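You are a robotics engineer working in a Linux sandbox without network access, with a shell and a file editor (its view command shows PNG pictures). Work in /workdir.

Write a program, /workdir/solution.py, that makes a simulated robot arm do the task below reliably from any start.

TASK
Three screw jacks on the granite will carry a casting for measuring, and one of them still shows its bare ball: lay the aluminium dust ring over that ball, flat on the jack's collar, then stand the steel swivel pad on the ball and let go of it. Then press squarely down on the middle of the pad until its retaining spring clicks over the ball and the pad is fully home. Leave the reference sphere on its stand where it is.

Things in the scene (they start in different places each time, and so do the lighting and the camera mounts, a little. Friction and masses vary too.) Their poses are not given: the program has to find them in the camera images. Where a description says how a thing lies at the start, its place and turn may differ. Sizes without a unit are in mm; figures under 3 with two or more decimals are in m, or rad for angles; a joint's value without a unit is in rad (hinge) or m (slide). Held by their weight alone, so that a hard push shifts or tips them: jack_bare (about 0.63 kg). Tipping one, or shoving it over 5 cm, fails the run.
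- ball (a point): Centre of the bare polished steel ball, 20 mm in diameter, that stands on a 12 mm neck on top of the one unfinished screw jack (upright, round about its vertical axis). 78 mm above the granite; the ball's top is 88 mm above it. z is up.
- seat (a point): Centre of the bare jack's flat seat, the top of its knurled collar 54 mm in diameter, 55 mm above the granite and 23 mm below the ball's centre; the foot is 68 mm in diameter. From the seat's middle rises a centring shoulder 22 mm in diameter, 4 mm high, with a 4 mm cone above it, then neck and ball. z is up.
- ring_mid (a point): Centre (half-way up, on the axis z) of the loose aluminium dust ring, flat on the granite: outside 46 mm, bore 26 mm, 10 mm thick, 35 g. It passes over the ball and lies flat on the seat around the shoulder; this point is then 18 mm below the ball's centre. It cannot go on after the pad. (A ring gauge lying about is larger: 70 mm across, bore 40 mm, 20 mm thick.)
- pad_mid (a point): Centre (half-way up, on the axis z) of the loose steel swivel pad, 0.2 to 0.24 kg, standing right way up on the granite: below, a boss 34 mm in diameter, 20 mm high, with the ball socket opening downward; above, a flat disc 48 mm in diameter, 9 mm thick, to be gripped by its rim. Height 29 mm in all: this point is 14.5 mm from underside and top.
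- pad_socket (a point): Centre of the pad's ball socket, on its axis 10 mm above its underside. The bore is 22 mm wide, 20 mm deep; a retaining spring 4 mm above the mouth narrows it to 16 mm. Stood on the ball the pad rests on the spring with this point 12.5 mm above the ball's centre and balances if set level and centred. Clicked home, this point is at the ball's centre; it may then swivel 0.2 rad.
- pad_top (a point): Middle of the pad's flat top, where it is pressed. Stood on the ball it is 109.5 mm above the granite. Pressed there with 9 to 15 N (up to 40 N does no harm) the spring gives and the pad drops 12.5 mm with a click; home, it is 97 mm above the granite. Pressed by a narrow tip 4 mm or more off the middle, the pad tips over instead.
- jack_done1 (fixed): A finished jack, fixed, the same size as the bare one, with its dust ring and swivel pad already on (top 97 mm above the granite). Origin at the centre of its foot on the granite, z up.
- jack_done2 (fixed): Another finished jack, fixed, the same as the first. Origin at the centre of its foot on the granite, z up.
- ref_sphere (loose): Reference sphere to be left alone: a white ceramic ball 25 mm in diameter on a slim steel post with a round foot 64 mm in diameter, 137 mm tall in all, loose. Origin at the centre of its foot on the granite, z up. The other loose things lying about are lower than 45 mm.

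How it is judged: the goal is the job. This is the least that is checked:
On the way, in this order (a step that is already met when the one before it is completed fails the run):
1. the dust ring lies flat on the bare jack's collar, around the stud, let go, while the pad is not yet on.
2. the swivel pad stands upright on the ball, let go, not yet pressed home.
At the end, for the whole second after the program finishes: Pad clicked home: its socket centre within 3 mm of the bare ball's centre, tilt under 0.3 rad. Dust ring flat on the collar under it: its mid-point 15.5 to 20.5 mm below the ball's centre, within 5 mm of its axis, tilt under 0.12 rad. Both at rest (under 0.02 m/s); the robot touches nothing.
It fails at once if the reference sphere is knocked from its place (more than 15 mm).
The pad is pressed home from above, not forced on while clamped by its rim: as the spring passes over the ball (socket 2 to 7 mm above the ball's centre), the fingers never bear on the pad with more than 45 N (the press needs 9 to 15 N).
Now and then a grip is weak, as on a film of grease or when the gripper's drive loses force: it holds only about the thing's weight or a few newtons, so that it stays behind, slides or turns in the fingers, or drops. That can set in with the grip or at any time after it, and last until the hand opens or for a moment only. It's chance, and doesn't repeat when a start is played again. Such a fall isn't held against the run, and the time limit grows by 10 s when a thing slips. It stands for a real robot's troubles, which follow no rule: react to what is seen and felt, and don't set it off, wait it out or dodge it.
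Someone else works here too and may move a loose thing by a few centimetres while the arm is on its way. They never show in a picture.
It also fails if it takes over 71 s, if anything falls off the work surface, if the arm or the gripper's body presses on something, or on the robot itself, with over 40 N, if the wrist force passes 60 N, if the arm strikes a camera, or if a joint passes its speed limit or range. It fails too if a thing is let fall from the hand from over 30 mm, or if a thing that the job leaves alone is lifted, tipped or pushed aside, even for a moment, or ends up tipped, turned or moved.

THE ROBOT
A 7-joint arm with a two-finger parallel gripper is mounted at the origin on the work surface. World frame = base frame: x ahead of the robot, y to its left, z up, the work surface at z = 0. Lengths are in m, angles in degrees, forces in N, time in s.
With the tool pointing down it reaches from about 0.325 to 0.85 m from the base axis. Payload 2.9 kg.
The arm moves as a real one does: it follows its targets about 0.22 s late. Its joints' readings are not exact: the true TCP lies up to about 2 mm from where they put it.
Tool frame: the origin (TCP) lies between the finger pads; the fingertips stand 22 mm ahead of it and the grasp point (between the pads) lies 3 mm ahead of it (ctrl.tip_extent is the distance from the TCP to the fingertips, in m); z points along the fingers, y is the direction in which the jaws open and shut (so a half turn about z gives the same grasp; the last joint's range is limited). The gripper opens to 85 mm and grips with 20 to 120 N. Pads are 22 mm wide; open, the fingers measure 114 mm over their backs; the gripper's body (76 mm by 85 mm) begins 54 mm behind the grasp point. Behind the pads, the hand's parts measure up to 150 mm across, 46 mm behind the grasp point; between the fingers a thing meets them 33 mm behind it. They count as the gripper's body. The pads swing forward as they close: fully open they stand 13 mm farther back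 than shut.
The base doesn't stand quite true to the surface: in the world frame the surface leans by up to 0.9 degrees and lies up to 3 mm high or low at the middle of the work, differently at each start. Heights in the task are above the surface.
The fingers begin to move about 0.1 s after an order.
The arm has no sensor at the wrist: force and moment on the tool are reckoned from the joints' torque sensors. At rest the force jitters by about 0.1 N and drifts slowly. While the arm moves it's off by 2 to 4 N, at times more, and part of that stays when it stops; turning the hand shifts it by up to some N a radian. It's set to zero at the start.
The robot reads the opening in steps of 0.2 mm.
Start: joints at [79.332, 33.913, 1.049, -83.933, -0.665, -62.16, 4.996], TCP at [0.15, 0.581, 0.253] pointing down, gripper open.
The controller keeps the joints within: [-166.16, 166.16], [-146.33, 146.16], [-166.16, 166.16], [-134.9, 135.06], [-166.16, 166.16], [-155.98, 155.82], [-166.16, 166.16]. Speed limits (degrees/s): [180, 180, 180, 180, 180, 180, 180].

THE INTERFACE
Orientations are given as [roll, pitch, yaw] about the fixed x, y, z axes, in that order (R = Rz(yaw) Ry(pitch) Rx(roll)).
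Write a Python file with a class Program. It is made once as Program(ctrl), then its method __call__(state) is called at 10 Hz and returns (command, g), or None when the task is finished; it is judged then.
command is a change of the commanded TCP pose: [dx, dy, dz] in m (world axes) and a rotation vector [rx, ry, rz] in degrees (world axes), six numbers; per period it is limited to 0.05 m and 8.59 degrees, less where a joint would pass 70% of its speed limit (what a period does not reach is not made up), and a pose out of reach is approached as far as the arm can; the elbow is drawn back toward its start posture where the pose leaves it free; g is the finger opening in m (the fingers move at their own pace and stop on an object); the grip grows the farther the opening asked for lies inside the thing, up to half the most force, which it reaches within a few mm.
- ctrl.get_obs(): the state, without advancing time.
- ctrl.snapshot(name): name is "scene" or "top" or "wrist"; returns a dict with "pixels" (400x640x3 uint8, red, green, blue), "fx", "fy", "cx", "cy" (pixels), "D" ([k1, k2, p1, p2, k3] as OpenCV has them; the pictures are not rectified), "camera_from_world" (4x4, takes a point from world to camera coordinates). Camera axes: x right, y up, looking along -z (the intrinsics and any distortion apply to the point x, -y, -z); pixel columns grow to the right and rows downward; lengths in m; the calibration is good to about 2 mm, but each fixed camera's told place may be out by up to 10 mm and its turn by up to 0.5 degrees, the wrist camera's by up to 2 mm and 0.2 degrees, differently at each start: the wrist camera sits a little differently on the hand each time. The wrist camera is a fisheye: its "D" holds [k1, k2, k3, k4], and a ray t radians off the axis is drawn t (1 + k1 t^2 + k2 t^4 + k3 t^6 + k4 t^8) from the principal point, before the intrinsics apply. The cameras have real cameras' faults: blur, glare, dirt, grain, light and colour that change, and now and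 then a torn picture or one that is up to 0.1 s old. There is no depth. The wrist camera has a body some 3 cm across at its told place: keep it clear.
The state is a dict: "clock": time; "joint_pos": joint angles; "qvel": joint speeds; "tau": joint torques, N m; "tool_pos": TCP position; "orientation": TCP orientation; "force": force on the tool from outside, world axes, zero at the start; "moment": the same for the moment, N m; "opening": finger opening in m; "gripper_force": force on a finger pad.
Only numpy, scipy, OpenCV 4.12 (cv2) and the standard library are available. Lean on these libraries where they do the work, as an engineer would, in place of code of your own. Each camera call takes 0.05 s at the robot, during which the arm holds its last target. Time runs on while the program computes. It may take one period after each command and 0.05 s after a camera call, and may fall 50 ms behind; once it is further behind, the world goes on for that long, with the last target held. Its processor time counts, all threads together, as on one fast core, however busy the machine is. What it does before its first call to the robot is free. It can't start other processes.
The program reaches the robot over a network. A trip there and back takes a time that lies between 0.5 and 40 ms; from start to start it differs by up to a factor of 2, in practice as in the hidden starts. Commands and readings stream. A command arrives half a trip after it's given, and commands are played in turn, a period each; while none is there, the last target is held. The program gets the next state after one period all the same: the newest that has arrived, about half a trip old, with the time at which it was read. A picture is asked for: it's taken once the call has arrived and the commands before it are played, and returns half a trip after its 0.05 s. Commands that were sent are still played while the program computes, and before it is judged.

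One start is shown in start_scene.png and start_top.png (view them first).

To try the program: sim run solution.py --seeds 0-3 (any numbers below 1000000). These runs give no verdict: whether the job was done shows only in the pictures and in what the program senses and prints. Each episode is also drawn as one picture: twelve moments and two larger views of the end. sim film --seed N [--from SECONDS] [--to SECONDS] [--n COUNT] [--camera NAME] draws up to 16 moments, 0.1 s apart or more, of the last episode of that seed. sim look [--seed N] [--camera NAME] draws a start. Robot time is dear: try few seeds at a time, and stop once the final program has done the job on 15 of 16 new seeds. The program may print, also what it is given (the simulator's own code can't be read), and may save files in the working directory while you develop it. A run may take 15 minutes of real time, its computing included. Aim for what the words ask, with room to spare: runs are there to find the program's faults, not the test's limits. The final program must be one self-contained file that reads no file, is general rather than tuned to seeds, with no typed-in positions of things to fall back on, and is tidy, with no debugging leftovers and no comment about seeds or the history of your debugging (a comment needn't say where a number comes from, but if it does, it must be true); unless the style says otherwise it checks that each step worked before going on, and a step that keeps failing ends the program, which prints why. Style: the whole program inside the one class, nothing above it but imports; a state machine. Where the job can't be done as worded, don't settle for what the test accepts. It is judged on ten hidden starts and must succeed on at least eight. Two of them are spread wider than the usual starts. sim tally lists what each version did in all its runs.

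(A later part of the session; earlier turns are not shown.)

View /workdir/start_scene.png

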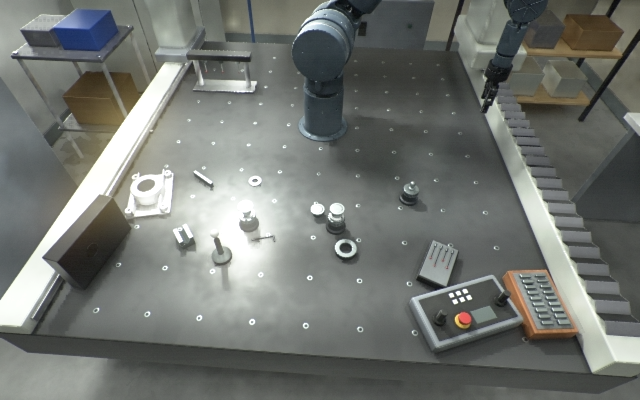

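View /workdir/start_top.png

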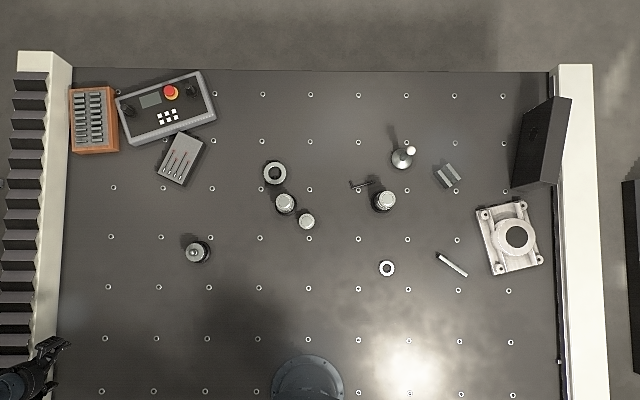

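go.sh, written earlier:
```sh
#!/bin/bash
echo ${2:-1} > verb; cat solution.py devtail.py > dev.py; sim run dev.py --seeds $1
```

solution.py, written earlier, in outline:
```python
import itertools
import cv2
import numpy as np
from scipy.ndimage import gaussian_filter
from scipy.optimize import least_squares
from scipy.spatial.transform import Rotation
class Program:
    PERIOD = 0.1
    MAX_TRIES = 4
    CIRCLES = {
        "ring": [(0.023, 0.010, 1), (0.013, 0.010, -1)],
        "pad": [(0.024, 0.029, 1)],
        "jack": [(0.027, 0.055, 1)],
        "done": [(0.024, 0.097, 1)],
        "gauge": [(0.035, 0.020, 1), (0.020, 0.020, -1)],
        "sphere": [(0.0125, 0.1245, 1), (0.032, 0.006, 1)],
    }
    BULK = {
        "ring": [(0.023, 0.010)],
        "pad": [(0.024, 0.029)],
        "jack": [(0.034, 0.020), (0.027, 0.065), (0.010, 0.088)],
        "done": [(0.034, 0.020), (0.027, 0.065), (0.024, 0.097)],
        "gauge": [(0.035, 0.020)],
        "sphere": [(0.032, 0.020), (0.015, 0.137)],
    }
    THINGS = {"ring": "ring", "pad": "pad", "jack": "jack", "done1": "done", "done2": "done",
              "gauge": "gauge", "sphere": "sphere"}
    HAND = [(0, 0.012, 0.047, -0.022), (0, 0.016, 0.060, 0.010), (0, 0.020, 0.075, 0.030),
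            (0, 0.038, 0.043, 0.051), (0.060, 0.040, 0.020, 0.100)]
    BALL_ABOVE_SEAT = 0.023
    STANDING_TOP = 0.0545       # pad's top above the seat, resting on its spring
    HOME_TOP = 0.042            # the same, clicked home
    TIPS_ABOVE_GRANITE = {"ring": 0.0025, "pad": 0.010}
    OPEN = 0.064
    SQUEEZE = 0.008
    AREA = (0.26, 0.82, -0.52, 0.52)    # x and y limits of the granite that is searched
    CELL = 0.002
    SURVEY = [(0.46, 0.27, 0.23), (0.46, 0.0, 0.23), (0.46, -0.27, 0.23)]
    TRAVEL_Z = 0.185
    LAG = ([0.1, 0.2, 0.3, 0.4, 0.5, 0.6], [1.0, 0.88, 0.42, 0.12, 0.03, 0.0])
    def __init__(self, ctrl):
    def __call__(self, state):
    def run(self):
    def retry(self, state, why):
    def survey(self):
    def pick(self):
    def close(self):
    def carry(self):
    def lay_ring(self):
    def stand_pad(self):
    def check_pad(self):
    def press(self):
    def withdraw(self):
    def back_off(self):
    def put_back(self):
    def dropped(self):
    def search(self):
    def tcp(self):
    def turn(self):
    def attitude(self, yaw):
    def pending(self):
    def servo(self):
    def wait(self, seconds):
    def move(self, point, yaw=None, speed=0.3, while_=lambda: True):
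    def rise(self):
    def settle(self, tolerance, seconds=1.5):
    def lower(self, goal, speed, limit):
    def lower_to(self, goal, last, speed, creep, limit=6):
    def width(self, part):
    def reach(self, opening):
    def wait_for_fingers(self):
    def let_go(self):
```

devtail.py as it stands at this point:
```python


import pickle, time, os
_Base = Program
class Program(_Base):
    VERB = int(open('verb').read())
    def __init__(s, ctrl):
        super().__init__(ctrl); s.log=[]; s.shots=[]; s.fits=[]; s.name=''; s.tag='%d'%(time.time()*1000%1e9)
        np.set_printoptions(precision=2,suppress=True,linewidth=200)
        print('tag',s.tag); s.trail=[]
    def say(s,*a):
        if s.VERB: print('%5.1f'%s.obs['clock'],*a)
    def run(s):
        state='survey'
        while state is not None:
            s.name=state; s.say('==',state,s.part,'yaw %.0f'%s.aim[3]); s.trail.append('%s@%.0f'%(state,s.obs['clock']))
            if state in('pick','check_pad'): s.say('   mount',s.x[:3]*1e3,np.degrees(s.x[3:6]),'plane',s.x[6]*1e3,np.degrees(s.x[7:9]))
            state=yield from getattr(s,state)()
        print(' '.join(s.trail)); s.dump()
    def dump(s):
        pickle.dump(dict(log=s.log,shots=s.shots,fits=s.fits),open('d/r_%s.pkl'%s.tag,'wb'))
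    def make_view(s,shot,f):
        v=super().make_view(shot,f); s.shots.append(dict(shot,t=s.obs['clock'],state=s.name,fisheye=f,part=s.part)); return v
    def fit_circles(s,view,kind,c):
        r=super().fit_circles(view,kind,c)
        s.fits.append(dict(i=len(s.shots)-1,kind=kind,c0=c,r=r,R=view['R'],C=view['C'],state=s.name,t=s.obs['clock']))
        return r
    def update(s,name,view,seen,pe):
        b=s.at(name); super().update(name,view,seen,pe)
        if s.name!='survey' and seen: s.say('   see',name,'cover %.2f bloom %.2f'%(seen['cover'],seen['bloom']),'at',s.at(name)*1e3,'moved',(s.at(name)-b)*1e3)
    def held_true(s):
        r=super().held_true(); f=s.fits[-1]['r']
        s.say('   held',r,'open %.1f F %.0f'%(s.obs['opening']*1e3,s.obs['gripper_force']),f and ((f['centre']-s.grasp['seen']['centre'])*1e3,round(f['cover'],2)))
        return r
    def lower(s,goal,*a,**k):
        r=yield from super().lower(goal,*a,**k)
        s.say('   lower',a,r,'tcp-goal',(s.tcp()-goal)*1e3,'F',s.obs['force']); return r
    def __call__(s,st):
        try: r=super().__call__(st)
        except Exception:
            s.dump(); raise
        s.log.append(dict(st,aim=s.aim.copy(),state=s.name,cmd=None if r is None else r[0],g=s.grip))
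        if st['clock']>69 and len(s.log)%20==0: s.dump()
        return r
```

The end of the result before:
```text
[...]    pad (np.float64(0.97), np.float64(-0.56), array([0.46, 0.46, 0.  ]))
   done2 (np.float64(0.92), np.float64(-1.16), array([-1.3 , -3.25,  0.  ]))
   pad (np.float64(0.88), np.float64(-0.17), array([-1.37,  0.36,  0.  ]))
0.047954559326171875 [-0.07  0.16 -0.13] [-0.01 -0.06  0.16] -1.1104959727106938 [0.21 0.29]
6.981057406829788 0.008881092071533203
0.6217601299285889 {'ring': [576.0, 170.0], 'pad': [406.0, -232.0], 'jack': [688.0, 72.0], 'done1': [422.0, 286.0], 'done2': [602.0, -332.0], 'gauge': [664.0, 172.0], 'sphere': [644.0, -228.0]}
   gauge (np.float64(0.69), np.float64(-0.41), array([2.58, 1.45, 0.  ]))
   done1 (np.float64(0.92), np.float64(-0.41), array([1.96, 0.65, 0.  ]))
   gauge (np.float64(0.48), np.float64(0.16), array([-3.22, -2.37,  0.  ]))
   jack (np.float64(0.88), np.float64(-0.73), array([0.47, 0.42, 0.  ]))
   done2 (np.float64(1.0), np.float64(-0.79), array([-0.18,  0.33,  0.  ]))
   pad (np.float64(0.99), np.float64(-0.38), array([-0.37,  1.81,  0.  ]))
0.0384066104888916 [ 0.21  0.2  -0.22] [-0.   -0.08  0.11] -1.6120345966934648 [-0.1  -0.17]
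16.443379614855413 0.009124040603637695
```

```bash
cd /workdir; cat > grid.py <<'E'
import pickle,glob,cv2,numpy as np,time,itertools
from solution import Program
from scipy.optimize import least_squares
from scipy.spatial.transform import Rotation as Rot
np.set_printoptions(precision=2,suppress=True,linewidth=200)
p=Program(None);p.CIRCLES=dict(p.CIRCLES,ins=[(.008,0,1),(.0035,0,-1)])
def inserts(v,rad=.3):
    c=np.array([v['C'][0]-rad,v['C'][1]-rad,0]);n=int(2*rad/.001)
    sc,vis=p.match(v,'ins',c,(n,n),.001);sc[~vis]=0;out=[]
    for k in range(30):
        _,b,_,(j,i)=cv2.minMaxLoc(sc)
        if b<.55:break
        if 1<i<n-2 and 1<j<n-2:
            di=(sc[i-1,j]-sc[i+1,j])/2/(sc[i-1,j]-2*b+sc[i+1,j]);dj=(sc[i,j-1]-sc[i,j+1])/2/(sc[i,j-1]-2*b+sc[i,j+1])
            out.append(c+[(i+di)*.001,(j+dj)*.001,0])
        cv2.circle(sc,(j,i),30,0,-1)
    return np.array(out)
if __name__=='__main__':
  for f in sorted(glob.glob('d/sv*'))[:2]:
    sh=pickle.load(open(f,'rb'))[0]
    for s in sh[2:]:
        v=p.make_view(s,True);P=inserts(v)*1e3
        print(v['C']*1e3,s['st']['qvel'],s['st']['orientation']);print(P[np.lexsort((P[:,1],(P[:,0]/30).round()))][:,:2].T)
E
python3 grid.py
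```

```text
[542.56 275.69 352.59] [-2.7  -0.04  4.39  0.03 -3.65 -0.    2.54] [179.97  -0.41  -0.08]
[[297.88 451.62 450.39 449.07 447.93 602.45 600.83 599.26 597.85 752.08 750.1  748.14 746.03]
 [298.77  -1.75 149.49 300.1  449.99   0.84 151.42 301.37 450.66   3.38 153.28 302.69 451.3 ]]
[542.1    5.82 353.15] [-1.94 -0.95  2.4  -1.04 -1.47  0.63  0.01] [179.92  -0.3   -0.02]
[[ 297.09  449.86  448.65  447.4   512.14  600.9   599.09  597.59  596.17  749.94  746.34  744.59]
 [  -0.69 -150.55    0.44  150.86  -39.35 -148.57    2.03  151.69  300.51 -146.13  152.34  300.26]]
[ 542.35 -263.33  354.28] [-2.08  0.26  1.93  0.17 -1.61 -0.46 -0.03] [179.87  -0.52   0.06]
[[ 296.38  449.93  448.71  447.42  446.25  534.09  600.89  599.41  597.81  596.41  750.2   749.48  746.67]
 [-300.39 -450.27 -298.81 -148.01    2.12 -519.38 -447.78 -297.19 -147.31    2.19 -445.24 -294.5  -146.53]]
[542.62 272.69 350.15] [-2.71 -0.14  4.03  0.09 -3.58  0.01  2.57] [179.94  -0.06  -0.07]
[[297.35 449.92 448.7  447.55 446.39 598.92 598.2  750.22 749.78 749.29 748.53]
 [298.49  -0.47 149.14 299.59 450.65 150.08 300.65   0.5  150.74 301.56 453.26]]
[542.14   2.84 350.62] [-2.02 -0.88  2.54 -1.   -1.56  0.75  0.04] [179.89   0.06  -0.  ]
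[[ 299.07  450.62  449.13  448.03  446.7   445.7   598.8   598.11  597.3   596.26  747.48  746.75  746.43]
 [  -1.3  -295.4  -149.08   -0.12  149.64  299.53 -295.22 -148.07    0.8   150.76 -147.41    1.87  151.84]]
[ 542.42 -266.31  351.76] [-1.81  0.09  2.03 -0.11 -1.56 -0.55 -0.12] [179.85  -0.16   0.08]
[[ 300.91  448.9   447.78  446.71  597.78  596.96  596.1   594.6   745.29  744.87  744.1 ]
 [-299.69 -298.9  -150.38   -1.17 -445.25 -297.84 -149.57   -0.23 -444.4  -296.89    0.76]]
```

```bash
cd /workdir; cat > grid2.py <<'E'
from grid import *
import sys
def analyse(views,tcps,labels):
    obs=[]
    for k,v in enumerate(views):
        for P in inserts(v,min(.3,v['C'][2]*1.1)):
            g=np.round(P[:2]/.15)*.15
            if np.linalg.norm(P[:2]-g)<.009: obs.append((k,P,g))
    n=len(views)
    K=np.array([o[0] for o in obs]);P=np.array([o[1] for o in obs]);G=np.array([o[2] for o in obs])
    C=np.array([v['C'] for v in views]);R=np.array([v['R'] for v in views]);T=np.array(tcps)
    def f(x):
        e=x[12:].reshape(n,6)*1e-3;m=x[:6]*1e-3;t=x[6:12]*1e-3
        X=np.c_[G,0*K];X=X+t[:3]+np.cross(t[3:],X-[.55,0,0])
        w=e[K,3:]+np.einsum('kji,j->ki',R[K],m[3:]);d=P-C[K];d=d+np.cross(w,d)
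        c=C[K]+e[K,:3]+np.cross(e[K,3:],C[K]-T[K])+np.einsum('kji,j->ki',R[K],m[:3])
        q=c+d*((X[:,2]-c[:,2])/d[:,2])[:,None]
        r=((q-X)[:,:2]*1e3).ravel()
        return np.r_[r/.25,x[:3]/1.2,x[3:6]/2,x[6:12]/10,(x[12:].reshape(n,6)/[2,2,2,5,5,5]).ravel()]
    s=least_squares(f,np.zeros(12+6*n),loss='soft_l1');x=s.x
    print('mount',x[:3],x[3:6]*.0573,'table',x[6:9],x[9:12]*.0573,'res',np.median(abs(s.fun[:2*len(K)]))*.25)
    for k in range(n): print(labels[k],(K==k).sum(),T[k]*1e3,'err',x[12+6*k:15+6*k],x[15+6*k:18+6*k]*.0573)
if __name__=='__main__':
  for f in ['d/close0.pkl']+sorted(glob.glob('d/sv*'))[:3]:
    sh=pickle.load(open(f,'rb'))[0][2:]
    analyse([p.make_view(s,True) for s in sh],[s['st']['tool_pos'] for s in sh],[s['tag']+' %4.0f'%s['st']['orientation'][2] for s in sh])
E
python3 grid2.py
```

```bash
cd /workdir; ./go.sh 1
```

```text
mount [ 0.24 -0.62 -0.13] [0.01 0.02 0.33] table [-1.06  0.34  2.79] [0.4  0.13 0.17] res 0.07433782193018434
sv   -0 8 [453.12 203.91 201.24] err [-0.48  0.46 -0.41] [0.   0.07 0.01]
sv    0 7 [451.87   3.42 202.41] err [0.59 0.02 0.22] [0.03 0.04 0.  ]
sv    0 11 [ 451.96 -196.53  202.48] err [ 0.85 -0.43  0.44] [-0.01 -0.07 -0.04]
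done  -30 11 [ 576.47 -348.27  168.6 ] err [-0.07 -0.67  0.21] [-0.05 -0.2  -0.02]
ring   -0 9 [ 440.24 -189.    173.57] err [ 0.8  -0.76  0.42] [-0.01 -0.06 -0.02]
ring   -0 5 [ 440.27 -188.26   83.7 ] err [ 0.67 -0.92  0.13] [ 0.   -0.09 -0.05]
ring   80 3 [ 441.49 -188.71   83.47] err [ 0.89 -0.59  0.2 ] [-0.03 -0.16 -0.03]
ring  -80 5 [ 439.58 -188.17   82.47] err [ 0.44 -0.2  -0.2 ] [ 0.06  0.05 -0.02]
pad   -0 8 [459.1   64.3  152.36] err [ 0.05 -0.02 -0.05] [ 0.01  0.01 -0.02]
pad    0 4 [459.77  66.14  92.96] err [ 0.09 -0.05 -0.25] [ 0.02 -0.05 -0.07]
jack  -60 6 [405.71 334.77 140.02] err [-1.07  0.6  -0.4 ] [ 0.05  0.29 -0.03]
jack   30 7 [407.43 333.07 144.58] err [-0.42  0.23 -0.23] [ 0.05  0.11 -0.11]
jack  120 6 [407.69 333.91 143.94] err [-0.6   0.81 -0.31] [ 0.09 -0.01 -0.06]
jack   30 6 [406.41 333.98 140.4 ] err [-0.88  0.64 -0.51] [ 0.06  0.04 -0.04]
low   30 3 [407.88 254.    39.1 ] err [-0.87  0.87  0.62] [-0.21  0.01 -0.18]
mount [ 0.03 -0.01  0.01] [ 0.01 -0.04  0.05] table [-0.53  1.72  0.48] [-0.24  0.6   0.37] res 0.06220791064703857
sv   -0 13 [462.56 273.97 231.52] err [-1.78  0.56 -0.43] [ 0.06  0.06 -0.13]
sv   -0 11 [461.5    3.69 232.52] err [ 0.13  0.   -0.03] [ 0.07 -0.02 -0.1 ]
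sv    0 12 [ 462.23 -265.94  232.93] err [ 1.54 -0.64  0.44] [ 0.01 -0.12 -0.12]
mount [ 0.01 -0.02 -0.03] [-0.   -0.02  0.03] table [-2.39  0.73 -1.61] [ 0.42 -0.14  0.26] res 0.06413459292728407
sv   -0 11 [461.96 270.92 229.52] err [-1.3   0.18 -1.09] [ 0.12  0.08 -0.08]
sv   -0 13 [460.81   0.61 230.49] err [0.48 0.48 0.35] [-0.04  0.08 -0.09]
sv    0 11 [ 461.55 -269.01  230.91] err [ 0.77 -0.71  0.72] [ 0.01 -0.14 -0.08]
mount [ 0.02 -0.01 -0.03] [-0.02 -0.02  0.04] table [-1.01  1.62 -1.92] [ 0.2  -0.69  0.3 ] res 0.05445904384490663
sv   -0 12 [462.61 275.37 237.52] err [-1.32  0.5  -0.28] [ 0.04  0.16 -0.09]
sv    0 10 [461.46   5.1  238.64] err [ 0.13 -0.02  0.09] [ 0.05  0.04 -0.1 ]
sv    0 9 [ 462.2  -264.55  239.07] err [ 1.18 -0.56  0.27] [-0.03 -0.09 -0.09]
```

```text
seed 1: ran (45.98 s, 0.68 s of it while the program computed)
  peaks (forces smoothed over 0.04 s; joint_speed as a share of its limit): {'wrist_N': 19.76, 'joint_speed': 0.27}
  printed:
    tag 214603854
      0.0 == survey ring yaw 76
      4.9 == pick ring yaw 0
      4.9    mount [ 0.16  0.19 -0.19] [-0.   -0.08  0.11] plane -1.6014244455118154 [-0.1  -0.17]
      7.4    see ring cover 0.79 bloom -0.29 at [576.93 170.79   7.85] moved [ 0.93  0.79 -0.  ]
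     10.1    see ring cover 0.94 bloom -0.55 at [576.98 170.83   7.54] moved [ 0.04  0.04 -0.31]
     10.8    lower (0.05, 8) False tcp-goal [ 0.35  1.25 10.42] F [-2.62  0.29  1.79]
     11.5    lower (0.012, 6) False tcp-goal [-1.14  0.19  2.  ] F [-1.78 -0.14  0.69]
     11.8    see ring cover 0.95 bloom -0.54 at [576.98 170.85   7.57] moved [0.   0.02 0.03]
     11.8 == close ring yaw 16
     12.3    see ring cover 0.97 bloom -0.61 at [579.72 172.37   7.51] moved [ 2.74  1.52 -0.06]
     13.1    held True open 43.2 F 61 (array([-0.08,  0.15,  0.  ]), np.float64(0.94))
     13.1 == carry ring yaw 16
     15.0    see jack cover 1.00 bloom -0.78 at [690.54  69.6   52.8 ] moved [ 1.68 -0.22 -0.  ]
     15.0    held True open 43.2 F 61 (array([-0.15, -0.01,  0.  ]), np.float64(0.87))
     16.4    see jack cover 0.85 bloom -0.88 at [690.49  69.47  52.37] moved [-0.05 -0.13 -0.43]
     16.4    held True open 43.2 F 61 (array([-0.13, -0.02,  0.  ]), np.float64(0.9))
     16.4 == lay_ring ring yaw 16
     19.4    lower (0.03, 8) False tcp-goal [-0.72  0.2   6.81] F [-3.26 -0.04 -0.64]
     21.0    lower (0.005, 6) True tcp-goal [-1.66  0.67  2.12] F [-5.18  1.24  8.04]
     21.4 == pick pad yaw 16
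     21.4    mount [ 2.68  0.33 -0.24] [ 0.03 -0.06  0.09] plane -2.2049126656143887 [-0.43  0.08]
     23.8    see pad cover 0.97 bloom -0.31 at [ 405.92 -231.8    27.57] moved [0.7  0.68 0.  ]
     25.6    see pad cover 1.00 bloom -0.48 at [ 406.39 -232.     29.82] moved [ 0.47 -0.2   2.25]
     26.3    lower (0.05, 8) False tcp-goal [ 0.31 -0.5  11.47] F [-4.4   1.45  0.67]
     27.0    lower (0.012, 6) False tcp-goal [0.33 0.05 2.27] F [-6.29  2.77 -0.65]
     27.3    see pad cover 1.00 bloom -0.77 at [ 406.41 -232.02   29.89] moved [ 0.02 -0.02  0.07]
     27.3 == close pad yaw -30
     27.8    see pad cover 0.97 bloom -0.86 at [ 406.75 -232.59   29.87] moved [ 0.34 -0.57 -0.02]
     28.6    held True open 45.8 F 62 (array([ 0.04, -0.02,  0.  ]), np.float64(0.92))
     28.6 == carry pad yaw -30
     31.5    see jack cover 0.56 bloom -0.47 at [690.81  69.55  51.5 ] moved [0.67 0.12 0.14]
     31.5    held True open 45.8 F 62 (array([ 0.01, -0.11,  0.  ]), np.float64(0.78))
     33.0    see jack cover 0.56 bloom -1.02 at [690.84  69.55  51.47] moved [ 0.03 -0.   -0.03]
     33.0    held True open 45.8 F 62 (array([ 0.22, -0.23,  0.  ]), np.float64(0.65))
     33.0 == stand_pad pad yaw -34
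     36.5    lower (0.012, 8) False tcp-goal [-0.51  0.15  2.05] F [-5.26  2.15 -3.9 ]
     37.4    lower (0.004, 3.5) False tcp-goal [-0.13  0.08  1.12] F [-4.73  4.19 -1.44]
     38.1 == check_pad pad yaw -34
     38.1    mount [ 2.64  0.   -0.18] [ 0.03 -0.06  0.1 ] plane -1.3485404835837944 [-0.61 -0.15]
     38.8 == press pad yaw -34
     43.1    lower (0.01, 24) False tcp-goal [ 1.04 -1.37  1.98] F [-5.97  2.45  3.01]
     43.5    lower (0.004, 7) True tcp-goal [-4.33  1.72  4.14] F [-7.74  4.95 10.75]
    The ring is on and the pad is home.
     44.0 == withdraw pad yaw -34
    survey@0 pick@5 close@12 carry@13 lay_ring@16 pick@21 close@27 carry@29 stand_pad@33 check_pad@38 press@39 withdraw@44
seed 1 drawn, picture: /workdir/pics/film_13_1.png
1 run
```

View /workdir/pics/film_13_1.png

```bash
cd /workdir; cat > lg.py <<'E'
import pickle,sys,numpy as np
np.set_printoptions(precision=2,suppress=True,linewidth=200,floatmode='fixed',sign=' ')
d=pickle.load(open('d/r_%s.pkl'%sys.argv[1],'rb'))
for l in d['log']:
    if float(sys.argv[2])<=l['clock']<=float(sys.argv[3]):
        print('%.1f'%l['clock'],l['state'][:5],'z %.2f'%(l['tool_pos'][2]*1e3),'e',(l['tool_pos']-l['aim'][:3])*1e3,'c',None if l['cmd'] is None else l['cmd'][:3]*1e3,'F',l['force'],'o %.1f %.0f'%(l['opening']*1e3,l['gripper_force']),np.array([l['orientation'][0]%360-180,l['orientation'][1]]))
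E
cat > ov.py <<'E'
import pickle,sys,numpy as np,cv2
from solution import Program
p=Program(None)
d=pickle.load(open('d/r_%s.pkl'%sys.argv[1],'rb'));t0,t1=(float(sys.argv[2]),float(sys.argv[3])) if len(sys.argv)>2 else (0,99)
T=[];last=None
for i,s in enumerate(d['shots']):
    if not s['fisheye'] or s['state']=='survey' or not t0<=s['t']<=t1 or s['t']==last: continue
    last=s['t'];v=p.make_view(s,True);k=3
    im=cv2.resize(s['pixels'][140:300,242:402,::-1],None,fx=k,fy=k,interpolation=cv2.INTER_CUBIC)
    for f in d['fits']:
        if d['shots'][f['i']]['t']!=s['t']: continue
        c=f['r']['centre'] if f['r'] else f['c0'];a=np.linspace(0,6.283,30)
        P=c+p.CIRCLES[f['kind']][0][0]*np.c_[np.cos(a),np.sin(a),0*a]
        uv=cv2.fisheye.projectPoints(((P-f['C'])@f['R'].T)[None],np.zeros(3),np.zeros(3),v['K'],v['D'])[0][0]
        for q in (uv-[242,140]+.5)*k-.5: cv2.circle(im,tuple(np.round(q).astype(int)),1,(0,255,0) if f['r'] else (0,0,255),-1)
    cv2.putText(im,'%.1f %s'%(s['t'],s['state']),(4,18),0,.6,(0,255,255),2);T.append(im)
T=T[:20];T+=[T[0]*0]*(-len(T)%4)
cv2.imwrite('w.png',np.vstack([np.hstack(T[i:i+4]) for i in range(0,len(T),4)]))
E
python3 lg.py 214603854 8.5 21.5;python3 lg.py 214603854 32 45;  python3 ov.py 214603854
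```

View /workdir/w.png

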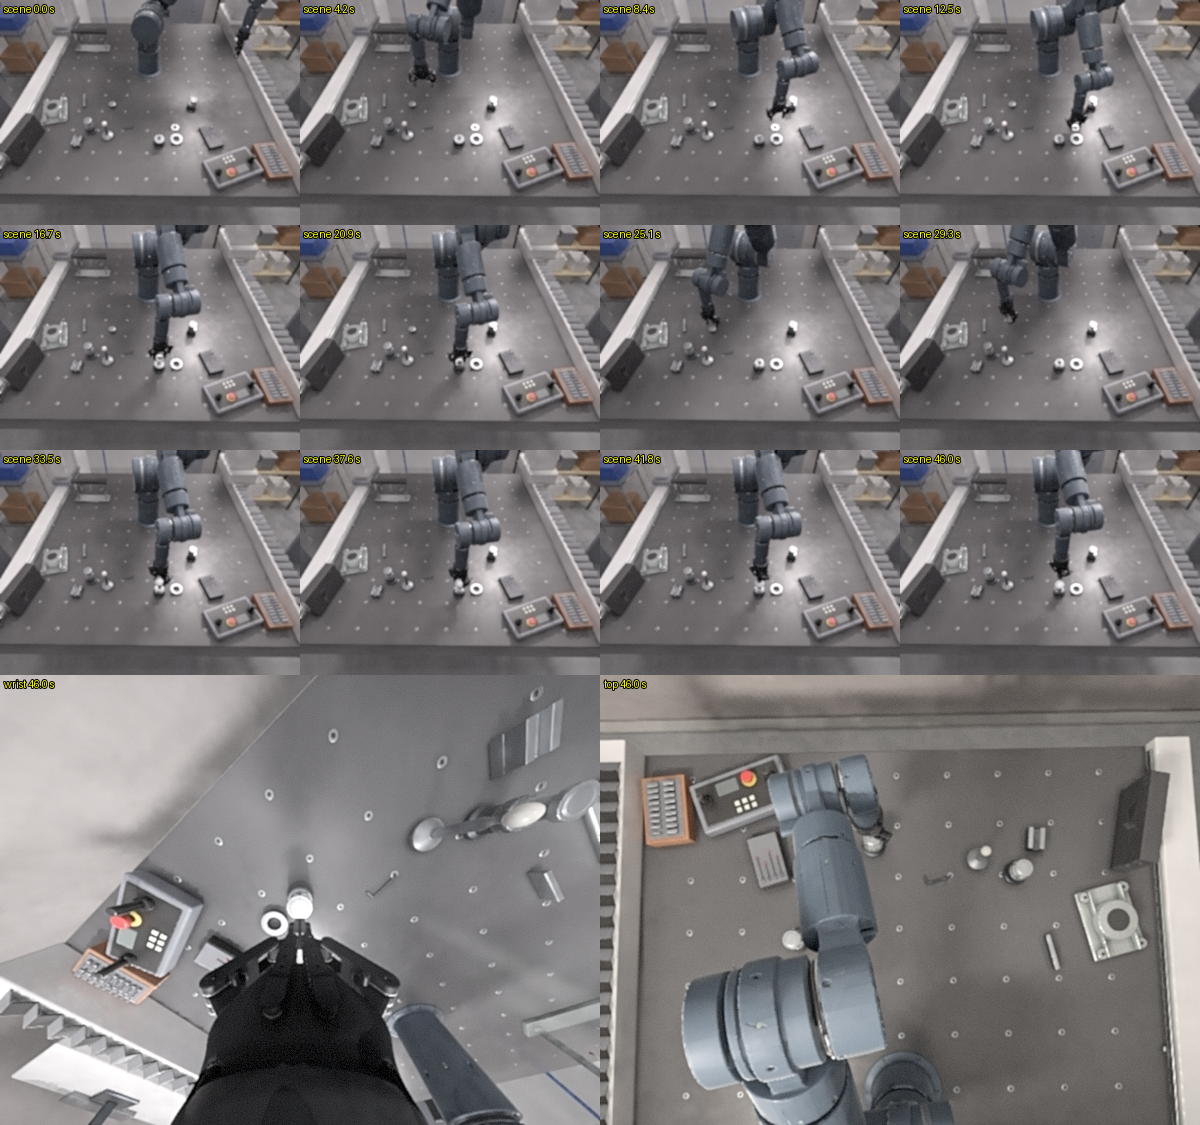

